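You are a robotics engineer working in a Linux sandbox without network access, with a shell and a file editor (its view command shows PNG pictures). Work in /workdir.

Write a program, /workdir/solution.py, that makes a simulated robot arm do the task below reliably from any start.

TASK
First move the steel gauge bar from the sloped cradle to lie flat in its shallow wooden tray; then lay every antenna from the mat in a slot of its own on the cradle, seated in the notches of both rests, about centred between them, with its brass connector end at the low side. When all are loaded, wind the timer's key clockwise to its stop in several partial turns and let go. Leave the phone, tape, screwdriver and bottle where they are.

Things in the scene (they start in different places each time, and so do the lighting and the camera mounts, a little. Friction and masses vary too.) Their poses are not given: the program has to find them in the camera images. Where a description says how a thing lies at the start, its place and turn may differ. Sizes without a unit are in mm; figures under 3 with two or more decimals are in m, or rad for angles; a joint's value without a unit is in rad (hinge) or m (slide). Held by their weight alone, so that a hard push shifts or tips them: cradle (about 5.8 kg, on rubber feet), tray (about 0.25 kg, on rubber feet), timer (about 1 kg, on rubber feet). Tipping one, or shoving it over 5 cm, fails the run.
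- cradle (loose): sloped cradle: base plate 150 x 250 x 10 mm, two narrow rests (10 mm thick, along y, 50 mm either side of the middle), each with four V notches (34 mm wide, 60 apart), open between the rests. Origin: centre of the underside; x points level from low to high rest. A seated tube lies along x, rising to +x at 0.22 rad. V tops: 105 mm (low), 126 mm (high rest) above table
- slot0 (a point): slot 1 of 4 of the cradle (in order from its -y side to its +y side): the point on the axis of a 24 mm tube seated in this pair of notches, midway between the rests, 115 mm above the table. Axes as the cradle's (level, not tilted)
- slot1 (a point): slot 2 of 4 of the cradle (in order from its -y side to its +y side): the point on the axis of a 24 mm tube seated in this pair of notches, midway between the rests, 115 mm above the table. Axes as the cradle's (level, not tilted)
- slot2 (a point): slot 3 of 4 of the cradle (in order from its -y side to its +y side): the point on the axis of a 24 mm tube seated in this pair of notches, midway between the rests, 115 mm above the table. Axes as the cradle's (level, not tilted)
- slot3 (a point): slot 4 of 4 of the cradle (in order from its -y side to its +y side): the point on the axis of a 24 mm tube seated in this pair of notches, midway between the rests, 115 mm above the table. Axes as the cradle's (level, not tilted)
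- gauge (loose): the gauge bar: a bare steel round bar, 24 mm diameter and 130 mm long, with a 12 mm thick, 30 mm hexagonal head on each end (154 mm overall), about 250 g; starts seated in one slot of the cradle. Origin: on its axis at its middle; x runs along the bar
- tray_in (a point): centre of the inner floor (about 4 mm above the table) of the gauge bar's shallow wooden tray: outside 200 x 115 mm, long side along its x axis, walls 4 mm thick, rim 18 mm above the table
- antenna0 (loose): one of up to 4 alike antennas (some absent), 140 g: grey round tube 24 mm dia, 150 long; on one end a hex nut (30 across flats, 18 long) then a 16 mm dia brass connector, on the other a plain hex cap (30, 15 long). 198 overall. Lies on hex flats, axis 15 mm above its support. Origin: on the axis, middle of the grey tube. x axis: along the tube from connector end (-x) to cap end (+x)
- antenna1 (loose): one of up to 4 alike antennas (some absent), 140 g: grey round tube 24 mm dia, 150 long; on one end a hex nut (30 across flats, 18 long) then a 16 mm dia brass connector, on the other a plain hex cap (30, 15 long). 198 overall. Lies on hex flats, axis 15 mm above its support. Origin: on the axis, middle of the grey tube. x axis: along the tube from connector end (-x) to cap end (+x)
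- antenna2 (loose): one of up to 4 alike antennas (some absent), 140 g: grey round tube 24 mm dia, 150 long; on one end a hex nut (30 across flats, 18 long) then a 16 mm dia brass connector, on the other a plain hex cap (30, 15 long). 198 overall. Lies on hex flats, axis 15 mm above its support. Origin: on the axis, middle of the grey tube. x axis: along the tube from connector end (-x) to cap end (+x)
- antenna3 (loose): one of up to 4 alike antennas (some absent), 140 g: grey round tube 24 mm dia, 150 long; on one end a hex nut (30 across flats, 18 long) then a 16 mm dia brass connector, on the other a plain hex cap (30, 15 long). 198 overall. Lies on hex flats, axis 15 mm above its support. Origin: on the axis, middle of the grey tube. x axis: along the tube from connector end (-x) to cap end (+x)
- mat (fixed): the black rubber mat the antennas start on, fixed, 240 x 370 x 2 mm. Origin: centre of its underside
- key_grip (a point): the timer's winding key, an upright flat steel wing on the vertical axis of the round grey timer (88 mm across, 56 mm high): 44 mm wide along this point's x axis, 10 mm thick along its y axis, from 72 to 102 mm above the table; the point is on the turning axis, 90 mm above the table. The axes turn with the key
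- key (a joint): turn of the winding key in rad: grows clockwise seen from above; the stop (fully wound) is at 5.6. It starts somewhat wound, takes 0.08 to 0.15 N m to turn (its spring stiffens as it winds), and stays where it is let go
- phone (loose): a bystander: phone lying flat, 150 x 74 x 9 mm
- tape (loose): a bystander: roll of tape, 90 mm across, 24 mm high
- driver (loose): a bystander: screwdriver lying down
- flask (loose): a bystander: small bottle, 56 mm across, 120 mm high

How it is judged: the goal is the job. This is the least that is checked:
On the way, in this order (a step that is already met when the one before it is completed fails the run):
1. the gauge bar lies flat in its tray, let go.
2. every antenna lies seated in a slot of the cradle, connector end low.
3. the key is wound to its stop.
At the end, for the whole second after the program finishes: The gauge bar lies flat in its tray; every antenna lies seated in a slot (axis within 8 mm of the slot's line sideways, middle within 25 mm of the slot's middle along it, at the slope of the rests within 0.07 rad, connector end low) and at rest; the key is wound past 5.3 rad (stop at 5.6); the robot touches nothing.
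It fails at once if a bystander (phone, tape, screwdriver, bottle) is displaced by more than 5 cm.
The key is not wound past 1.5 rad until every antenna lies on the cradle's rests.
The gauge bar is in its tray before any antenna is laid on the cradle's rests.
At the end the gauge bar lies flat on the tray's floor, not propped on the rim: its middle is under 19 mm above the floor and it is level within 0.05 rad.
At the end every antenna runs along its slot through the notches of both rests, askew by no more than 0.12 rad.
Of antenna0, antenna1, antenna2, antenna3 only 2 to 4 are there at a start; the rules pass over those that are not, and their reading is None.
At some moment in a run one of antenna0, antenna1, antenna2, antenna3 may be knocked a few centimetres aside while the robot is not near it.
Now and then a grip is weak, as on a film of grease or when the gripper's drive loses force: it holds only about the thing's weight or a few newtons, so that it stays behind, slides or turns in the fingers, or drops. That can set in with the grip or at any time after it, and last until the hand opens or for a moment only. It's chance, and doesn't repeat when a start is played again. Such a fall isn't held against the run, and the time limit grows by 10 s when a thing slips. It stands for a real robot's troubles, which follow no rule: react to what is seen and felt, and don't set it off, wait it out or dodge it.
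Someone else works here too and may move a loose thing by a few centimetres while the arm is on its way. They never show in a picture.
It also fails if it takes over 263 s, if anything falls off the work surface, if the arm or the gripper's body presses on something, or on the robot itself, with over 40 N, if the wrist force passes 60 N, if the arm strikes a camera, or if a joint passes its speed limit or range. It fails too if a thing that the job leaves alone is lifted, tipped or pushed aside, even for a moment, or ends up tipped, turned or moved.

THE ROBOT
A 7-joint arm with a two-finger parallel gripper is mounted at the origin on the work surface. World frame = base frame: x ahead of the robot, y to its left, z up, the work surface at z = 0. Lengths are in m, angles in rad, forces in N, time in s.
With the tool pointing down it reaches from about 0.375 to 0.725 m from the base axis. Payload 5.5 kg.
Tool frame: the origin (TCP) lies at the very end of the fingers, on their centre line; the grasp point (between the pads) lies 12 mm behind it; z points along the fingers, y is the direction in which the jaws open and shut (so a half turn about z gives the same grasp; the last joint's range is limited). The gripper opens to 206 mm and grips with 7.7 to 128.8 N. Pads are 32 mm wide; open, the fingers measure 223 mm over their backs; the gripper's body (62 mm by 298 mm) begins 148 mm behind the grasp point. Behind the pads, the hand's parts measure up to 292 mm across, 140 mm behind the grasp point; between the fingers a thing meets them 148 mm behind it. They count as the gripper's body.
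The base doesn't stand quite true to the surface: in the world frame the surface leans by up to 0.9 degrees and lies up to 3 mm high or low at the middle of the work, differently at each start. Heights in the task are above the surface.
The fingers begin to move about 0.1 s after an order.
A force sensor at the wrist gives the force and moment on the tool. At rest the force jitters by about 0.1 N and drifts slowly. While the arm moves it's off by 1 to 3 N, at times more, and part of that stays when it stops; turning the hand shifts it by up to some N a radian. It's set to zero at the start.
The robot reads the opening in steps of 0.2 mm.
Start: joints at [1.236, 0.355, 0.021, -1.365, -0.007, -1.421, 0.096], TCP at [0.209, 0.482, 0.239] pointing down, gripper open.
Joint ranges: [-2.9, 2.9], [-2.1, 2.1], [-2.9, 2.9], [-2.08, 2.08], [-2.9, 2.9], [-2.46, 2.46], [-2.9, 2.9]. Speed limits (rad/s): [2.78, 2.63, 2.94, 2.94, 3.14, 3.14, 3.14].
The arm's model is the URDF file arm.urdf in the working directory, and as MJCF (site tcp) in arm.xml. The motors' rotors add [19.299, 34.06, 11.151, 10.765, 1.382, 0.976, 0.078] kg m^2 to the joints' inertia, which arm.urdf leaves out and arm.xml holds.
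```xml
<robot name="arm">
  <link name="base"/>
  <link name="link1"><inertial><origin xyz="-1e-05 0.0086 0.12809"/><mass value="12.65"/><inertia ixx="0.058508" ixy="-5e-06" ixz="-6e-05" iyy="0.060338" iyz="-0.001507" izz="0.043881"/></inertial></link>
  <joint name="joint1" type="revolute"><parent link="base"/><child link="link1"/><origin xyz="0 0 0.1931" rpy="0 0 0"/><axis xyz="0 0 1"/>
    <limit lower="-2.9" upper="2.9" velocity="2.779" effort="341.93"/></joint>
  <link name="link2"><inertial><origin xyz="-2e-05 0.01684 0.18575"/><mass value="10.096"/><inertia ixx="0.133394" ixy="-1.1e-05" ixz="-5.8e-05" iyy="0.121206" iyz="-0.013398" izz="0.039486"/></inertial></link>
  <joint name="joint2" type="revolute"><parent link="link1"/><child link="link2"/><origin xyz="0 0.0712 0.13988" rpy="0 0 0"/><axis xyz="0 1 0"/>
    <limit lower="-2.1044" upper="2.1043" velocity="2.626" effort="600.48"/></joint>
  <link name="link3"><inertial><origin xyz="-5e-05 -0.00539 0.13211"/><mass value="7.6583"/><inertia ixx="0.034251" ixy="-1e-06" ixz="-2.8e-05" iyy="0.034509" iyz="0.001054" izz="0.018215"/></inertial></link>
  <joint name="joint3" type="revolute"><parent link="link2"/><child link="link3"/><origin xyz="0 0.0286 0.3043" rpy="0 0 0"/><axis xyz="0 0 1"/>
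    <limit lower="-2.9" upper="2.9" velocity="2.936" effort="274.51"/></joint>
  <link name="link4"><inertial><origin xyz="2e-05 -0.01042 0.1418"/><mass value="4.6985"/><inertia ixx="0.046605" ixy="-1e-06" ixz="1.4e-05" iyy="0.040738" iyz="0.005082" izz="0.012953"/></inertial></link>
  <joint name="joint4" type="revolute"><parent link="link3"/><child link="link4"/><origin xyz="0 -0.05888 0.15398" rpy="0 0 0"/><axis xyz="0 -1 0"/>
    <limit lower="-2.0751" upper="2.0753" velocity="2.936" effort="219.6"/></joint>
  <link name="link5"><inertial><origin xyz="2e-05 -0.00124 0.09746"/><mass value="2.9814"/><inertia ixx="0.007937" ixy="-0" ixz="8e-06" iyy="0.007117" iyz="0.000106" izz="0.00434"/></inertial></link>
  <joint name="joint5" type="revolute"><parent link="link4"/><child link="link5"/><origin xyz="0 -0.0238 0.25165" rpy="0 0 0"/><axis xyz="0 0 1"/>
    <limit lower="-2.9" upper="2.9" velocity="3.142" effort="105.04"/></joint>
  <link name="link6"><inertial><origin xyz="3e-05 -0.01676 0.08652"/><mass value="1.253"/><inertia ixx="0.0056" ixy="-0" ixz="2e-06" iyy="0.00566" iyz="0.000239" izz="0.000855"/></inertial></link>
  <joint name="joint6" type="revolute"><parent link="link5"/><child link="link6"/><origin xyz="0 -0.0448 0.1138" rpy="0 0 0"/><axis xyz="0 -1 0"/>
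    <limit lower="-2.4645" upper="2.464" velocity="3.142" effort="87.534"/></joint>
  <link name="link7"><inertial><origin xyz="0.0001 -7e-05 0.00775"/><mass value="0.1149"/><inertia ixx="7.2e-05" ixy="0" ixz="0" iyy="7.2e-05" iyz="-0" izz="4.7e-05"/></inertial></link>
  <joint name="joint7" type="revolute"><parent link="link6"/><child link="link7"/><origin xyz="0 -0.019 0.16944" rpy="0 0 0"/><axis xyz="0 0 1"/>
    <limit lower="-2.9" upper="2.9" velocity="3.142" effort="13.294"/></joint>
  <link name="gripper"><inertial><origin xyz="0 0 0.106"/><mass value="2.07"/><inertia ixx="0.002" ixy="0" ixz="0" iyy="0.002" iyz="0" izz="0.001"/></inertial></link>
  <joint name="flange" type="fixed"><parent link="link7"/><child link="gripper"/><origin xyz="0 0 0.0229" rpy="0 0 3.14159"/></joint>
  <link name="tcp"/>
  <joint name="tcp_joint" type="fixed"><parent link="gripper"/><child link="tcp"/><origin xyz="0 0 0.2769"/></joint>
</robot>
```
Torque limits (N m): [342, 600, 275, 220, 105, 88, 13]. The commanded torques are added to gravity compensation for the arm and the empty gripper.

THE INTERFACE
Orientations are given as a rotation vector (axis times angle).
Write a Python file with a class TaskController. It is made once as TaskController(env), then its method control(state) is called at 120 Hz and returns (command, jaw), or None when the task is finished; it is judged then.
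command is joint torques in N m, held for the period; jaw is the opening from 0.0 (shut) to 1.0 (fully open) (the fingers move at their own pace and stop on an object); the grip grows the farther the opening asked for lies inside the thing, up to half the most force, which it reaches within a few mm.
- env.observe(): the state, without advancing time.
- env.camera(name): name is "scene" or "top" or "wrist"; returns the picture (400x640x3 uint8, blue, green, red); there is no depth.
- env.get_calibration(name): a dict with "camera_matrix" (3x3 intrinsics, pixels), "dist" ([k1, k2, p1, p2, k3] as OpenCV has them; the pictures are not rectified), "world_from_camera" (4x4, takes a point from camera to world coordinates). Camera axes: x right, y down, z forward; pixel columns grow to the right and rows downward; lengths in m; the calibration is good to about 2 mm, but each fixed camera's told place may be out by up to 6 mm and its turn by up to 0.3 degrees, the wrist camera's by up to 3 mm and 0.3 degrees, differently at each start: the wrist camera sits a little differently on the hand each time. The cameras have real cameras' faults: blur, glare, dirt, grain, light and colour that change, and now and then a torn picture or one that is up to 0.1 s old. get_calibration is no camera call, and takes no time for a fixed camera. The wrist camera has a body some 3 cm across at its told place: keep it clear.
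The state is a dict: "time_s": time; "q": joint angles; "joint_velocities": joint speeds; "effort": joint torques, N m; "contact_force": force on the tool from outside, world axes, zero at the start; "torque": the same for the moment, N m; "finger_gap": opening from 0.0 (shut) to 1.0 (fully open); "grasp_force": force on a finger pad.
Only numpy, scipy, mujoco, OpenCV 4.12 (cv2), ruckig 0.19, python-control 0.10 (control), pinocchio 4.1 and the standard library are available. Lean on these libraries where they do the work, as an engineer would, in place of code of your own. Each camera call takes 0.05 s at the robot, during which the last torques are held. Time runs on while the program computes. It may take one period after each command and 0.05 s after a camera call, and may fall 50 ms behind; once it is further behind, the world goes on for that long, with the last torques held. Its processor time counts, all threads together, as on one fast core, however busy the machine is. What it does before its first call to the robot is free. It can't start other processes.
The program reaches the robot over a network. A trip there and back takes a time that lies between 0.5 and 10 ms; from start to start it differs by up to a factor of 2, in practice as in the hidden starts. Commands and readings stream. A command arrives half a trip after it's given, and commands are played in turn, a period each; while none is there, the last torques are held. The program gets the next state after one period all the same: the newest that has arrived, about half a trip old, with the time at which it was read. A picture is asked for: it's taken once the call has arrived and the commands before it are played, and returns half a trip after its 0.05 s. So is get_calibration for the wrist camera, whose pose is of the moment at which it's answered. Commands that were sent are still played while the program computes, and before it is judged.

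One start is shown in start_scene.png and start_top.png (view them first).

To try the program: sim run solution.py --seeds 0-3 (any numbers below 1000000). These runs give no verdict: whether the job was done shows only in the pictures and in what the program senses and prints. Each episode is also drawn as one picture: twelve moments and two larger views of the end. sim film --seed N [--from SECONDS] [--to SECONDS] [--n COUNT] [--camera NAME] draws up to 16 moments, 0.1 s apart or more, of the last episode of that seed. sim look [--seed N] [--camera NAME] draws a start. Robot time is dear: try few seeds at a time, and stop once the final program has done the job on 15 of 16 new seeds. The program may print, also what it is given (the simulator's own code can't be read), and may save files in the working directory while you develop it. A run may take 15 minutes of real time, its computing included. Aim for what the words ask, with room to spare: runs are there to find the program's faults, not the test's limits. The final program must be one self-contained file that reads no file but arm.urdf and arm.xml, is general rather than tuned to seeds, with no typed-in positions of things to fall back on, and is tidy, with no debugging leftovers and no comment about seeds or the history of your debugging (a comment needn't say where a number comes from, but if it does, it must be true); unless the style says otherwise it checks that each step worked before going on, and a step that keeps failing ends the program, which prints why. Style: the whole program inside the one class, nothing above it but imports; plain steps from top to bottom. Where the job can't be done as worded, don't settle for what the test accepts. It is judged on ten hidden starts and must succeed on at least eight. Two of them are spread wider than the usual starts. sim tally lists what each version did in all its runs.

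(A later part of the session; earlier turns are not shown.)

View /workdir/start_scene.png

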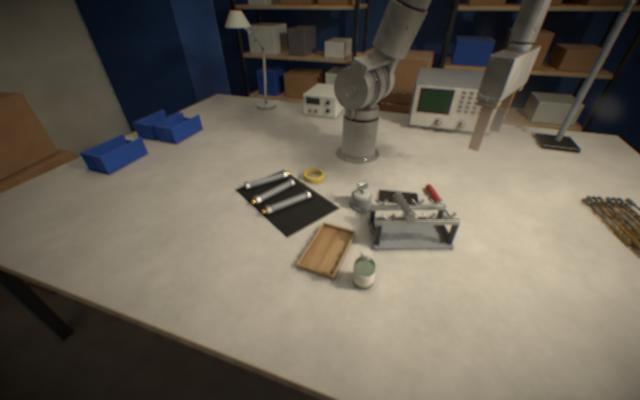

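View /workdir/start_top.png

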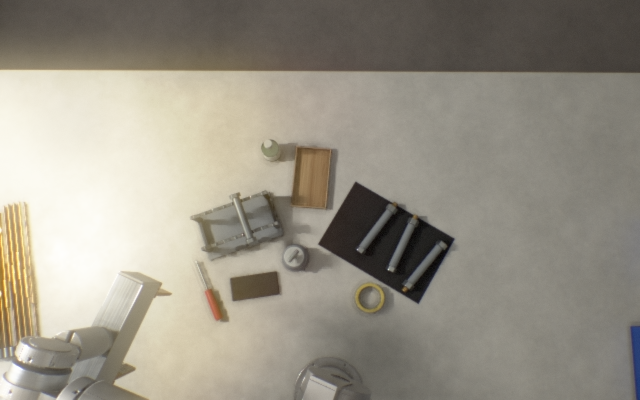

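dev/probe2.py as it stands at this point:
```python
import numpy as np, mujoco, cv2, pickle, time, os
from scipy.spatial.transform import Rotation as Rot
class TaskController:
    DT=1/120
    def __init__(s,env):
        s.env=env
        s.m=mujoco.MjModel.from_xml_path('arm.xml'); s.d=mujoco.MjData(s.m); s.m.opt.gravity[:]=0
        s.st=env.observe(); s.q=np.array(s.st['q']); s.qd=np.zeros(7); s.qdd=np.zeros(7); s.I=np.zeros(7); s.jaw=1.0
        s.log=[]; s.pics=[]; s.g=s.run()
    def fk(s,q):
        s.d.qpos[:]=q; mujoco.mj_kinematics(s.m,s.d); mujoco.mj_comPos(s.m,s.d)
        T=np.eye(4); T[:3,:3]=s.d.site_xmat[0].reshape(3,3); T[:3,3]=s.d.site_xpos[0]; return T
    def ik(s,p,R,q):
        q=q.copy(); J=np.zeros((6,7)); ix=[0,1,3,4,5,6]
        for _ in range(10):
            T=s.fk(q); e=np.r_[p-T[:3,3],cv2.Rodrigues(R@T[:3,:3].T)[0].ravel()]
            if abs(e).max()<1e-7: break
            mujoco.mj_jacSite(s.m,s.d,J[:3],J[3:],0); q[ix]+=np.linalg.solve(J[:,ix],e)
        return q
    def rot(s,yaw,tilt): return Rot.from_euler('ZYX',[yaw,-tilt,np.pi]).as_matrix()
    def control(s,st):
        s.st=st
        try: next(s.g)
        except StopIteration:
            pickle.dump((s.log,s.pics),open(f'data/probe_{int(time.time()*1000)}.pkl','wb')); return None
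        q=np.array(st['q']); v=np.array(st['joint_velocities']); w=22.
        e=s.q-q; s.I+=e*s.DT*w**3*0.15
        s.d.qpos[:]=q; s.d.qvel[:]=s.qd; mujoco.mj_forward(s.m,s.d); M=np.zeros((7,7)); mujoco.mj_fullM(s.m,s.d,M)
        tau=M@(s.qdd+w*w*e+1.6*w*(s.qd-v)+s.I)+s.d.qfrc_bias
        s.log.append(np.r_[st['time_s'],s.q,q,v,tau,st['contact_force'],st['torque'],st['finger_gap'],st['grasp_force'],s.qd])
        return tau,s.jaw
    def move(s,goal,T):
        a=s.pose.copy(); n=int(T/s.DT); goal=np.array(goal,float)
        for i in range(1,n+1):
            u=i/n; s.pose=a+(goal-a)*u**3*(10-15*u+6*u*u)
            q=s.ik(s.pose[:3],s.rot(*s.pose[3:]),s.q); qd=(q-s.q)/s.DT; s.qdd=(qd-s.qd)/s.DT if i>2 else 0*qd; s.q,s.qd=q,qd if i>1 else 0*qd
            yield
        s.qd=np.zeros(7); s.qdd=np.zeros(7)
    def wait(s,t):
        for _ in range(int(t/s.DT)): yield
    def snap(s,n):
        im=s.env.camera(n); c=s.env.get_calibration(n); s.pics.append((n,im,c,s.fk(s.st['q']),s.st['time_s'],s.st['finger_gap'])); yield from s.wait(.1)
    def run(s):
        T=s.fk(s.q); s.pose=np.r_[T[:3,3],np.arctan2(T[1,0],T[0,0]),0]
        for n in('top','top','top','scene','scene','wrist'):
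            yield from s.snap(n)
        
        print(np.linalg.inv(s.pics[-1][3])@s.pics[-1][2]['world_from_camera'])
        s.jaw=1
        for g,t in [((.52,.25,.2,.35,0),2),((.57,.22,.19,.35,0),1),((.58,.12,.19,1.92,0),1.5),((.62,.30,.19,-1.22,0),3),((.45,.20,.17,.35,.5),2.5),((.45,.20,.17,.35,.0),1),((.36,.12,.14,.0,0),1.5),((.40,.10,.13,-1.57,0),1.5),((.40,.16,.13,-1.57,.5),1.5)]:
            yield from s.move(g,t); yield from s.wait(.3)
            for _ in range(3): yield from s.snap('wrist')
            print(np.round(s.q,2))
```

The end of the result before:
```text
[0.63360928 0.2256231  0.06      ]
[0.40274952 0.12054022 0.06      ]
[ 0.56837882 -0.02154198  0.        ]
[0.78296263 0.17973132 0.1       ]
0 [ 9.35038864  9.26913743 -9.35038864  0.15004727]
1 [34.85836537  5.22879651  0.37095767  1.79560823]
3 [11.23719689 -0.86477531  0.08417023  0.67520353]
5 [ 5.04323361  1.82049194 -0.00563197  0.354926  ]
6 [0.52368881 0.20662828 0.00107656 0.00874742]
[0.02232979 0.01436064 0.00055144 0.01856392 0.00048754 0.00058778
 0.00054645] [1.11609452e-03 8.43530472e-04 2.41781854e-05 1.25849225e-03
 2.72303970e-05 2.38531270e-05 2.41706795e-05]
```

```bash
cd /workdir; sed -i 's/((.45,.20,.17,.35,.5),2.5),((.45,.20,.17,.35,.0),1)/((.63,.33,.16,-1.22,.6),1.5),((.60,.30,.19,-1.22,.0),1.5),((.56,.22,.18,.35,.5),2.5),((.45,.20,.18,.35,.0),1.5)/' dev/probe2.py; sim run dev/probe2.py --seeds 1;  python -c "
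import pickle,glob,cv2,numpy as np
log,pics=pickle.load(open(sorted(glob.glob('data/probe*'))[-1],'rb'))
w=[p[1] for p in pics if p[0]=='wrist'][1:]
w=[np.mean(w[i:i+3],0) for i in range(0,len(w),3)]
w=[cv2.resize(np.clip(x[:290,100:540]*1.5,0,255).astype('uint8'),None,fx=2.2,fy=2.2,interpolation=cv2.INTER_CUBIC) for x in w]
cv2.imwrite('m.png',np.vstack([np.hstack([w[i],w[j]]) for i,j in ((0,1),(2,3),(4,6))]))
cv2.imwrite('m2.png',np.vstack([np.hstack([w[i],w[j]]) for i,j in ((7,8),(9,10))]))
"
```

View /workdir/m.png

View /workdir/m2.png

```text
seed 1: ran (30.33 s)
  peaks (forces smoothed over 0.04 s; joint_speed as a share of its limit): {'wrist_N': 2.0, 'joint_speed': 0.69}
  printed:
    [[-1.02175473e-05 -9.76946262e-01 -2.13485367e-01  7.91269433e-02]
     [ 9.99999353e-01  2.32838742e-04 -1.11337129e-03 -2.35304942e-02]
     [ 1.13741159e-03 -2.13485240e-01  9.76945627e-01 -2.55992034e-01]
     [ 0.00000000e+00  0.00000000e+00  0.00000000e+00  1.00000000e+00]]
    [ 0.52  0.49  0.02 -1.27 -0.01 -1.38  0.19]
    [ 0.43  0.57  0.02 -1.17 -0.01 -1.41  0.1 ]
    [ 0.27  0.52  0.02 -1.24 -0.01 -1.38 -1.63]
    [ 0.51  0.77  0.02 -0.8  -0.01 -1.57  1.75]
    [ 0.87  1.19  0.02 -0.35 -0.56 -1.88  2.  ]
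    [ 0.52  0.72  0.02 -0.9  -0.01 -1.52  1.76]
    [ 0.49  0.14  0.02 -2.03 -0.17 -0.49  0.29]
    [ 0.5   0.32  0.02 -1.59 -0.01 -1.24  0.17]
    [ 0.43  0.12  0.02 -1.96 -0.   -1.06  0.45]
    [ 0.34  0.2   0.02 -1.89 -0.   -1.05  1.93]
    [ 0.83  0.54  0.02 -1.62 -0.34 -1.39  2.55]
seed 1 drawn, picture: /workdir/pics/film_3_1.png
1 run
```

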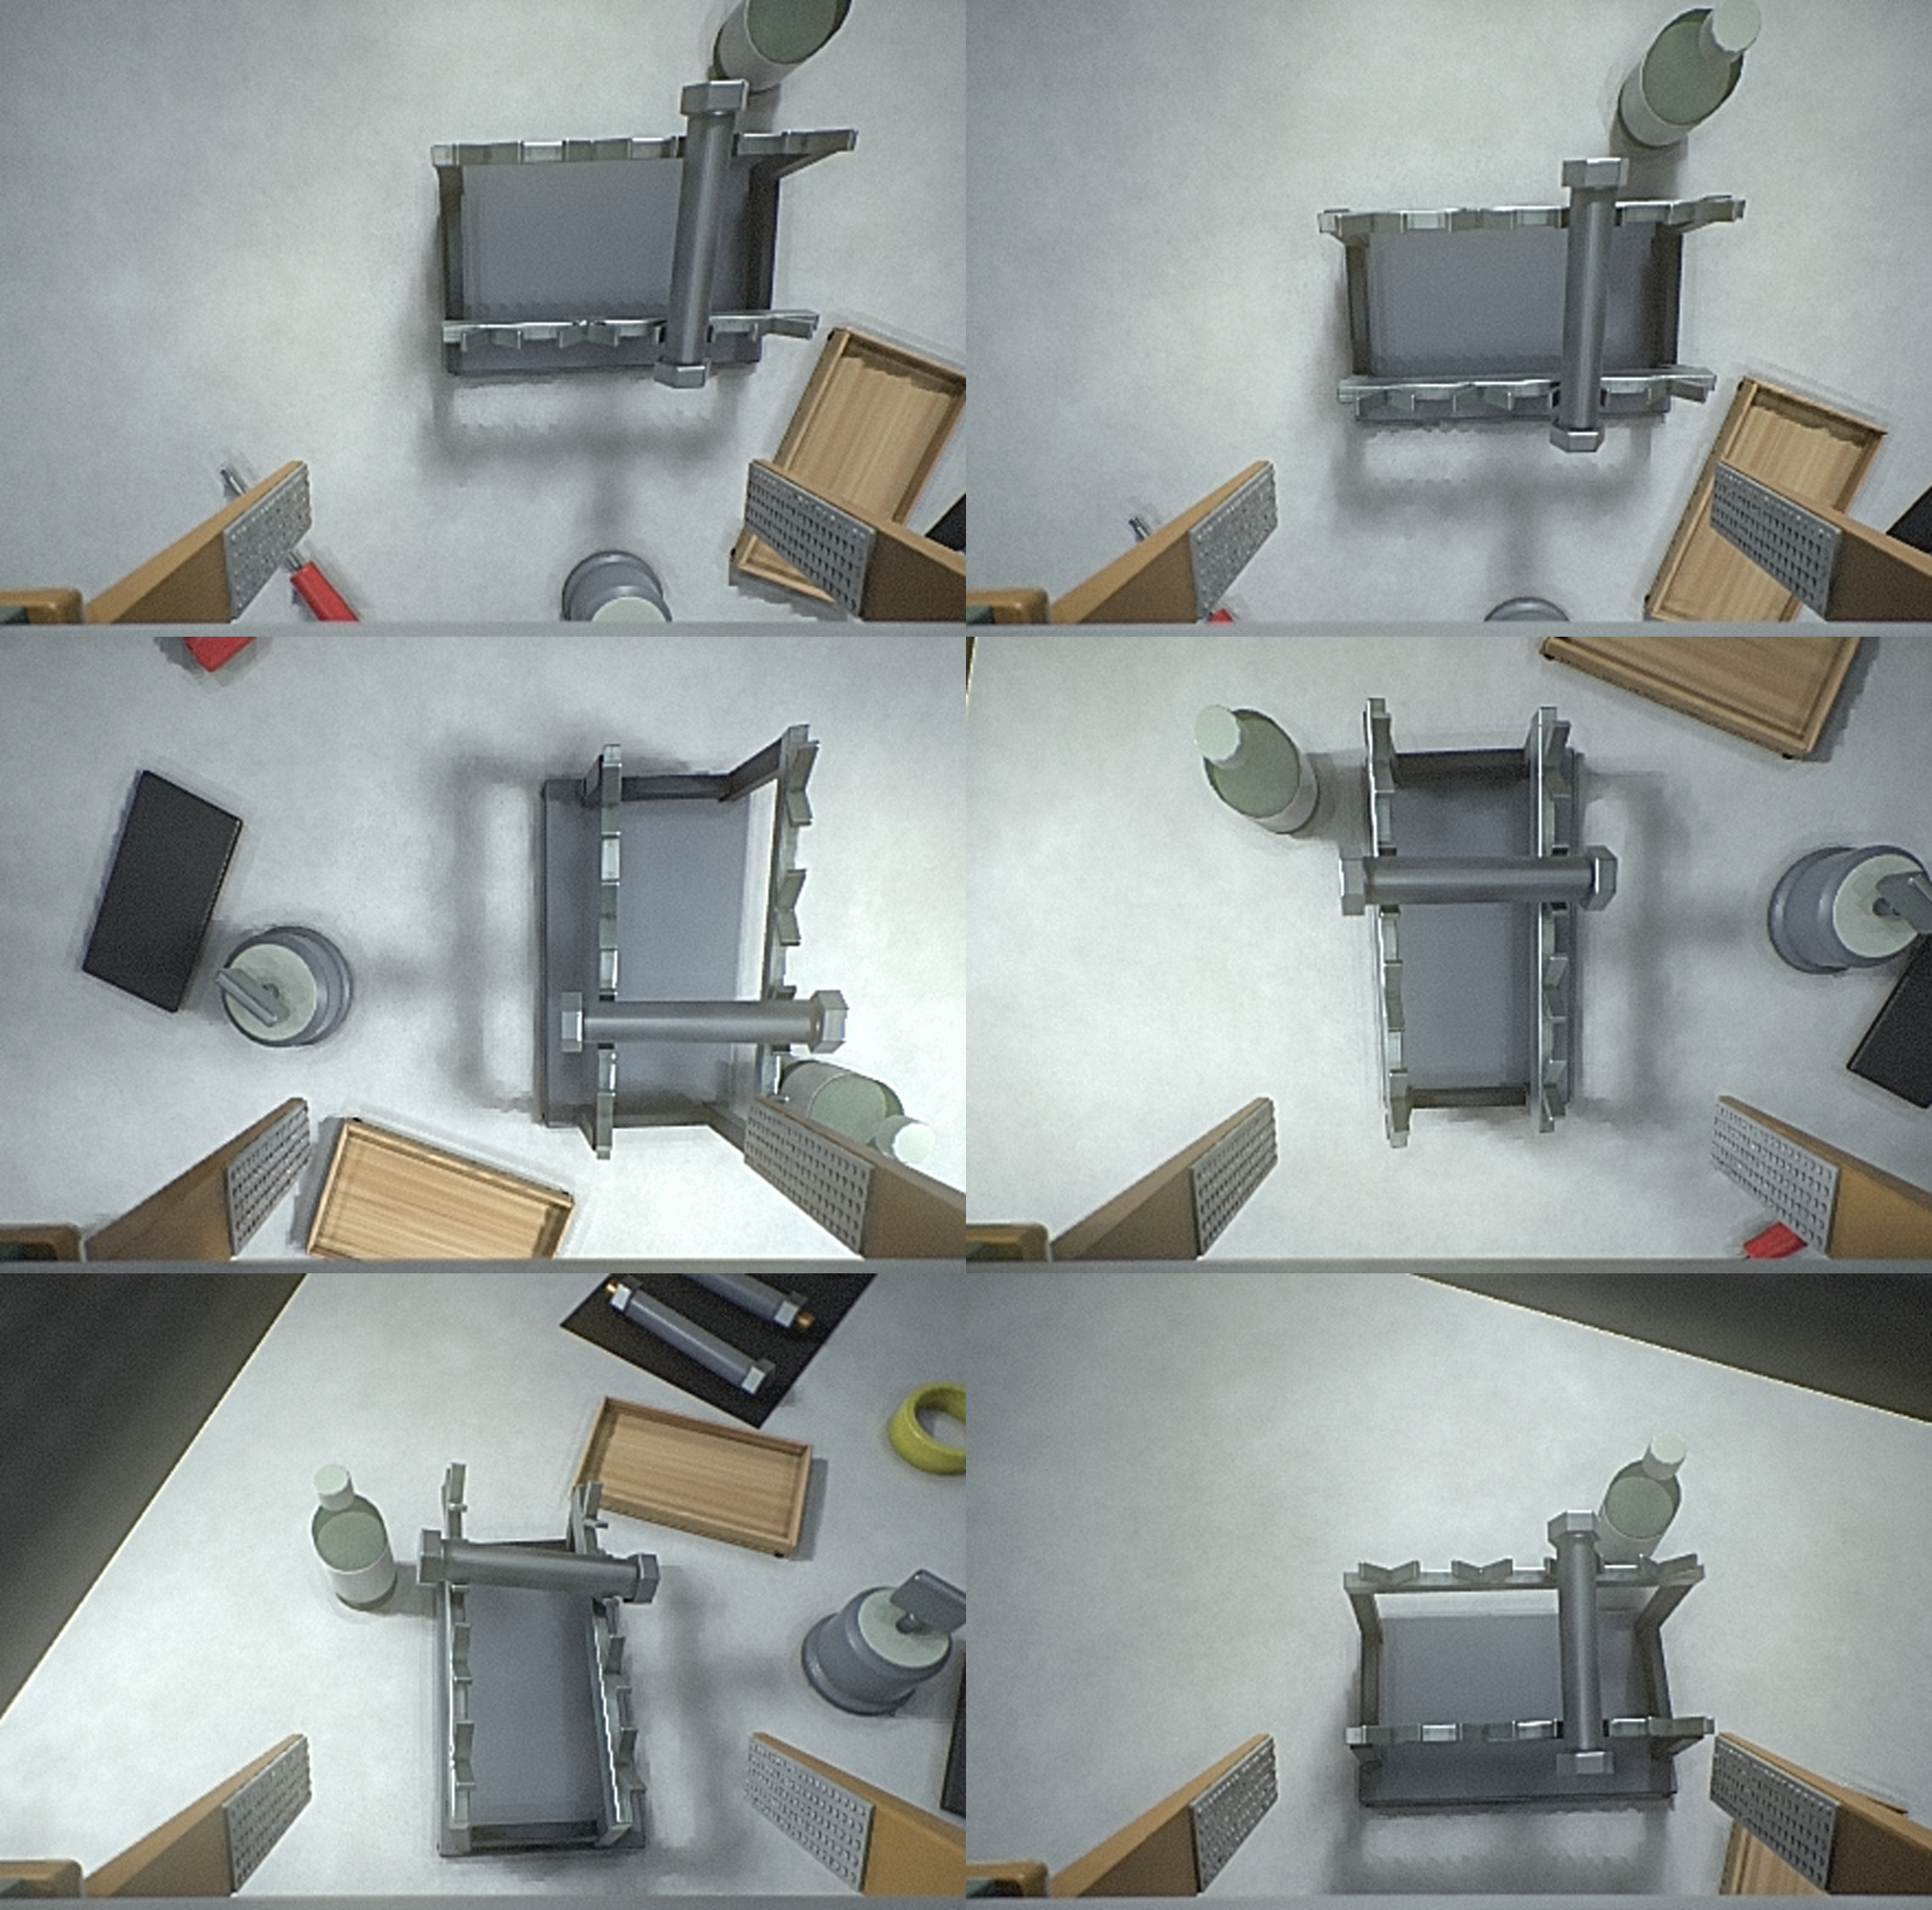

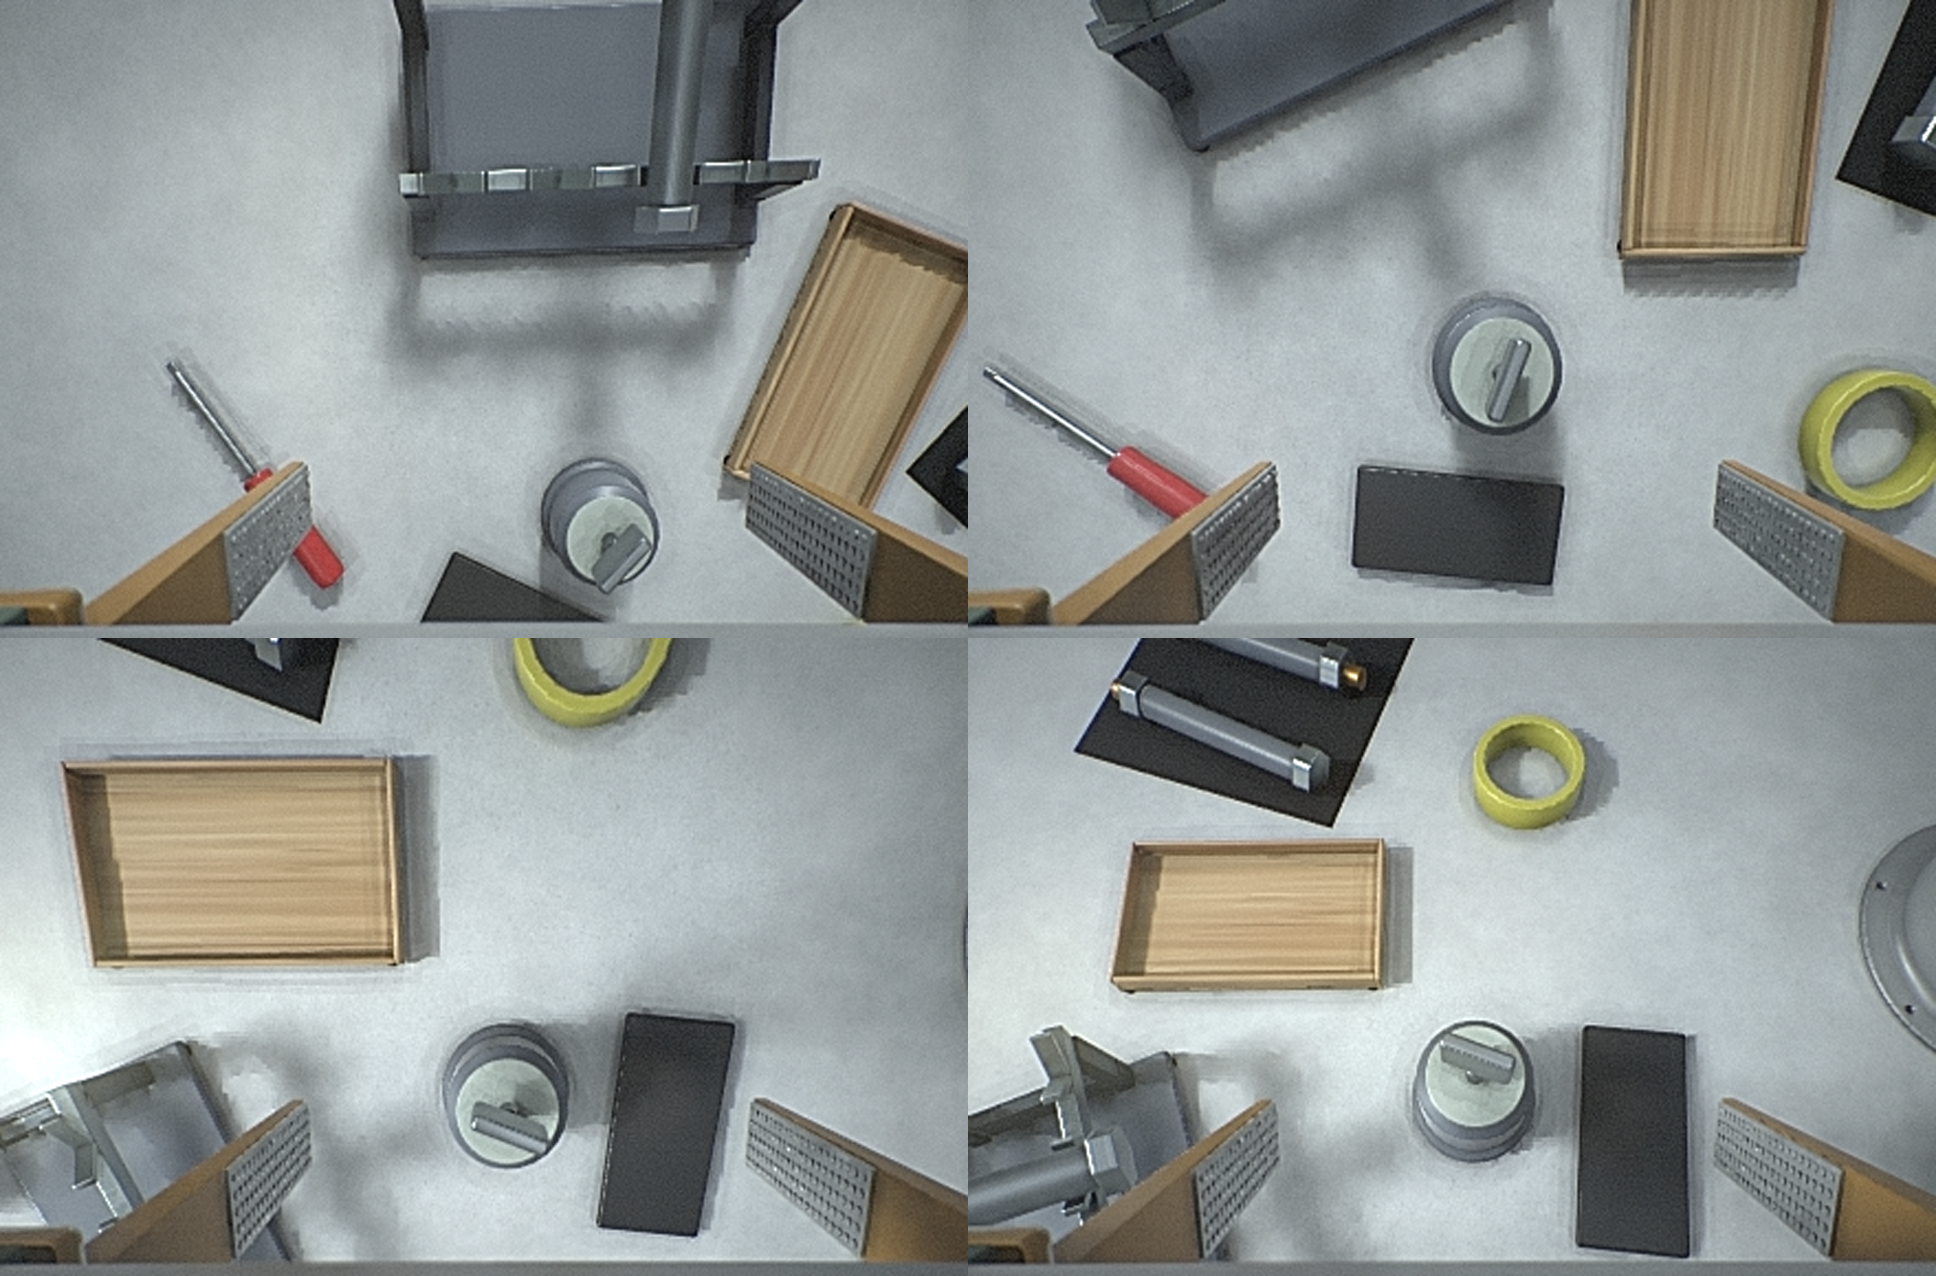

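```bash
cd /workdir; cat > dev/eng.py <<'E'
import numpy as np, cv2, pickle, glob
from types import SimpleNamespace as NS
from scipy.spatial import ConvexHull
from scipy.optimize import minimize
np.set_printoptions(precision=4,suppress=True,linewidth=170)
def box(x,y,z): return np.array([(a,b,c) for a in x for b in y for c in z],float)
def rod(axis,r,lo,hi):
    a=np.arange(24)*np.pi/12
    return np.roll(np.array([(h,r*np.cos(t),r*np.sin(t)) for h in(lo,hi) for t in a]),axis,1)
def model(parts):
    rows=[];solids=[]
    for p in parts:
        p=p/1000;h=ConvexHull(p);n=h.equations[:,:3]
        solids.append(np.unique(h.equations.round(6),axis=0))
        for f,(tri,nb) in enumerate(zip(h.simplices,h.neighbors)):
            for k,g in enumerate(nb):
                if g>f and n[f]@n[g]<.999:
                    a,b=p[np.delete(tri,k)];L=np.linalg.norm(b-a);c=max(1,round(L/.005))
                    rows+=[np.r_[a+(b-a)*(i+.5)/c,(b-a)/L,n[f],n[g],L/c] for i in range(c)]
    r=np.array(rows)
    return NS(p=r[:,:3],t=r[:,3:6],na=r[:,6:9],nb=r[:,9:12],w=r[:,12],solids=solids)
def frame(p):
    c,s,cp,sp=np.cos(p[3]),np.sin(p[3]),np.cos(p[4]),np.sin(p[4])
    return np.array([[c*cp,-s,-c*sp,p[0]],[s*cp,c,-s*sp,p[1]],[sp,0,cp,p[2]],[0,0,0,1]])
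def view(im,K,dist,T):
    im=cv2.undistort(im,K,dist)
    g=np.log(cv2.GaussianBlur(im.astype('f4'),(0,0),.8)+20)
    gx=cv2.Sobel(g,-1,1,0,scale=1/8);gy=cv2.Sobel(g,-1,0,1,scale=1/8)
    f=np.dstack([(gx*gx-gy*gy).mean(2),(2*gx*gy).mean(2)]);m=np.sqrt(np.linalg.norm(f,axis=2,keepdims=True))+1e-6
    f=f/m/(m+.06)
    return NS(im=im,K=K,T=T,P=K@np.linalg.inv(T)[:3],f={s:cv2.GaussianBlur(f,(0,0),s) if s else f for s in(0,1,2)})
def proj(P,p):
    u=p@P[:,:3].T+P[:,3];return u[:,:2]/u[:,2:]
def outline(m,pose,v):
    F=frame(pose);eye=(np.linalg.inv(F)@v.T[:,3])[:3];ray=eye-m.p
    a=(ray*m.na).sum(1)>0;b=(ray*m.nb).sum(1)>0
    w=np.where(a^b,1,.5*(a&b&((m.na*m.nb).sum(1)<.8)))*m.w
    k=np.flatnonzero(w);p=m.p[k];ray=ray[k];vis=np.ones(len(k),bool)
    for s in m.solids:
        d=ray@s[:,:3].T;t=-(p@s[:,:3].T+s[:,3]+3e-4)/np.where(abs(d)<1e-9,1e-9,d)
        vis&=np.where(d<=-1e-9,t,0).max(1).clip(0)>np.where(d>-1e-9,t,1).min(1)
    k=k[vis];P=v.P@F;u=proj(P,m.p[k]);d=proj(P,m.p[k]+.001*m.t[k])-u
    ang=2*np.arctan2(d[:,1],d[:,0]);w=w[k]*np.linalg.norm(d,axis=1)*1000
    ok=(u[:,0]>2)&(u[:,0]<637)&(u[:,1]>2)&(u[:,1]<(280 if v.K[0,0]<270 else 397))
    return m.p[k][ok],(-np.c_[np.cos(ang),np.sin(ang)]*w[:,None])[ok],w[ok].sum()
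def score(ol,pose,views,s):
    F=frame(pose);t=0
    for (p,d,w),v in zip(ol,views):
        if len(p): t+=(cv2.remap(v.f[s],proj(v.P@F,p).astype('f4')[None],None,cv2.INTER_LINEAR)[0]*d).sum()
    return t/sum(o[2] for o in ol)
def refine(m,pose,views,free,levels=(2,1,0)):
    pose=np.array(pose,float);sc=np.array([1,1,2,10,15])[free]*.001
    for s in levels:
        ol=[outline(m,pose,v) for v in views]
        def at(x):
            p=pose.copy();p[free]+=x*sc;return p
        n=len(free)
        r=minimize(lambda x:-score(ol,at(x),views,s),np.zeros(n),method='Nelder-Mead',options=dict(initial_simplex=np.vstack([np.zeros(n),np.eye(n)*(1+1.5*s)]),xatol=.1,fatol=1e-3))
        pose=at(r.x)
    return pose,-r.fun
def draw(m,pose,v,z=3,im=None,col=(0,0,255)):
    if im is None: im=cv2.resize(cv2.convertScaleAbs(v.im,alpha=1.4),None,fx=z,fy=z,interpolation=cv2.INTER_CUBIC)
    for u in proj(v.P@frame(pose),outline(m,pose,v)[0]): cv2.circle(im,tuple(np.round((u+.5)*z-.5).astype(int).tolist()),1,col,-1)
    return im
def crop(im,v,pose,z,r,h=.06):
    c=(proj(v.P,np.array([[pose[0],pose[1],pose[2]+h]]))[0]*z).astype(int)
    im=cv2.copyMakeBorder(im,r,r,r,r,0);return im[c[1]:c[1]+2*r,c[0]:c[0]+2*r]
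E
cat > dev/geo.py <<'E'
from eng import *
log,pics=pickle.load(open(sorted(glob.glob('data/probe*'))[-1],'rb'))
w=[p for p in pics if p[0]=='wrist'][1:]
V=[view(np.median([p[1] for p in w[i:i+3]],0).astype('u1'),w[i][2]['camera_matrix'],w[i][2]['dist'],w[i][2]['world_from_camera']) for i in range(0,len(w),3)]
def cradle(g):
    P=[box((-75,75),(-125,125),(g['z0'],g['z0']+10))]
    for x,top in((-50,105),(50,126)):
        P.append(box((x-5,x+5),(-g['L'],g['L']),(top-g['bb'],top-g['bt'])))
        for s in(-1,1):
            P.append(box((x-g['pw'],x+g['pw']),(s*g['py0'],s*g['py1']),(10,top-g['bb'])))
            for y in(-90,-30,30,90):
                t=g['vt']
                P.append(np.array([(x+dx,y+s*a,top+b) for dx in(-5,5) for a,b in((0,-17),(17,0),(17+t,-t),(t,-17-t))],float))
    for s in(-1,1): P.append(box((-45,45),(s*g['ry0'],s*g['ry1']),(10,g['rz'])))
    return model(P)
g=dict(z0=0,L=125,bb=34,bt=22,pw=5,py0=113,py1=125,vt=4,ry0=113,ry1=125,rz=22)
if __name__=='__main__':
  Vc=V[:8];m=cradle(g)
  best=max((refine(m,[.634+dx,.2256+dy,0,.38,0],Vc,[0,1,2,3]) for dx in(-.01,0,.01) for dy in(-.01,0,.01)),key=lambda r:r[1]);print(best);pose=best[0]
  for it in range(2):
    for k in g:
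        r=[]
        for d in(np.arange(-8,9,1.) if k not in('vt','pw','z0') else np.arange(-2,3.)):
            h=dict(g);h[k]+=d
            if h['bb']<=h['bt'] or h['py0']>=h['py1'] or h['ry0']>=h['ry1'] or h['rz']<=10 or h['vt']<1 or h['pw']<1:continue
            m=cradle(h);r.append((score([outline(m,pose,v) for v in Vc],pose,Vc,0),h[k]))
        g[k]=float(max(r)[1])
    m=cradle(g);pose,s=refine(m,pose,Vc,[0,1,2,3],(1,0));print(g,pose,s)
  for v in Vc: print(refine(m,pose,[v],[0,1,2,3],(1,0)))
  o=[crop(draw(m,pose,v,4),v,pose,4,480) for v in (V[1],V[2],V[4],V[6])]
  cv2.imwrite('m.png',np.vstack([np.hstack(o[:2]),np.hstack(o[2:])]))
E
time python dev/geo.py
```

View /workdir/m.png

```text
(array([ 0.6555,  0.2221, -0.0138,  0.3771,  0.    ]), np.float64(0.1852401909784625))
{'z0': -2.0, 'L': 126.0, 'bb': 26.0, 'bt': 16.0, 'pw': 6.0, 'py0': 108.0, 'py1': 124.0, 'vt': 4.0, 'ry0': 113.0, 'ry1': 124.0, 'rz': 20.0} [ 0.6561  0.2226 -0.0142  0.3816  0.    ] 0.2080687965747495
{'z0': -2.0, 'L': 124.0, 'bb': 23.0, 'bt': 16.0, 'pw': 6.0, 'py0': 108.0, 'py1': 122.0, 'vt': 5.0, 'ry0': 113.0, 'ry1': 125.0, 'rz': 21.0} [ 0.6563  0.2226 -0.0153  0.3832  0.    ] 0.2162033891482381
(array([ 0.6526,  0.2223, -0.0118,  0.3816,  0.    ]), np.float64(0.24545971301886105))
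(array([ 0.6521,  0.2225, -0.0114,  0.3834,  0.    ]), np.float64(0.23202141857593347))
(array([ 0.6565,  0.2184, -0.0141,  0.3809,  0.    ]), np.float64(0.2640747448532269))
(array([ 0.6563,  0.2237, -0.0119,  0.3815,  0.    ]), np.float64(0.24287925930063173))
(array([ 0.6569,  0.2223, -0.0097,  0.3884,  0.    ]), np.float64(0.2875952107779271))
(array([ 0.6574,  0.2241, -0.0104,  0.3819,  0.    ]), np.float64(0.2536688833273164))
(array([ 0.6544,  0.2244, -0.0123,  0.3822,  0.    ]), np.float64(0.275372130703639))
(array([ 0.6556,  0.2243, -0.0128,  0.3787,  0.    ]), np.float64(0.2574126507305392))

real	0m18.654s
user	0m18.982s
sys	0m0.272s
```

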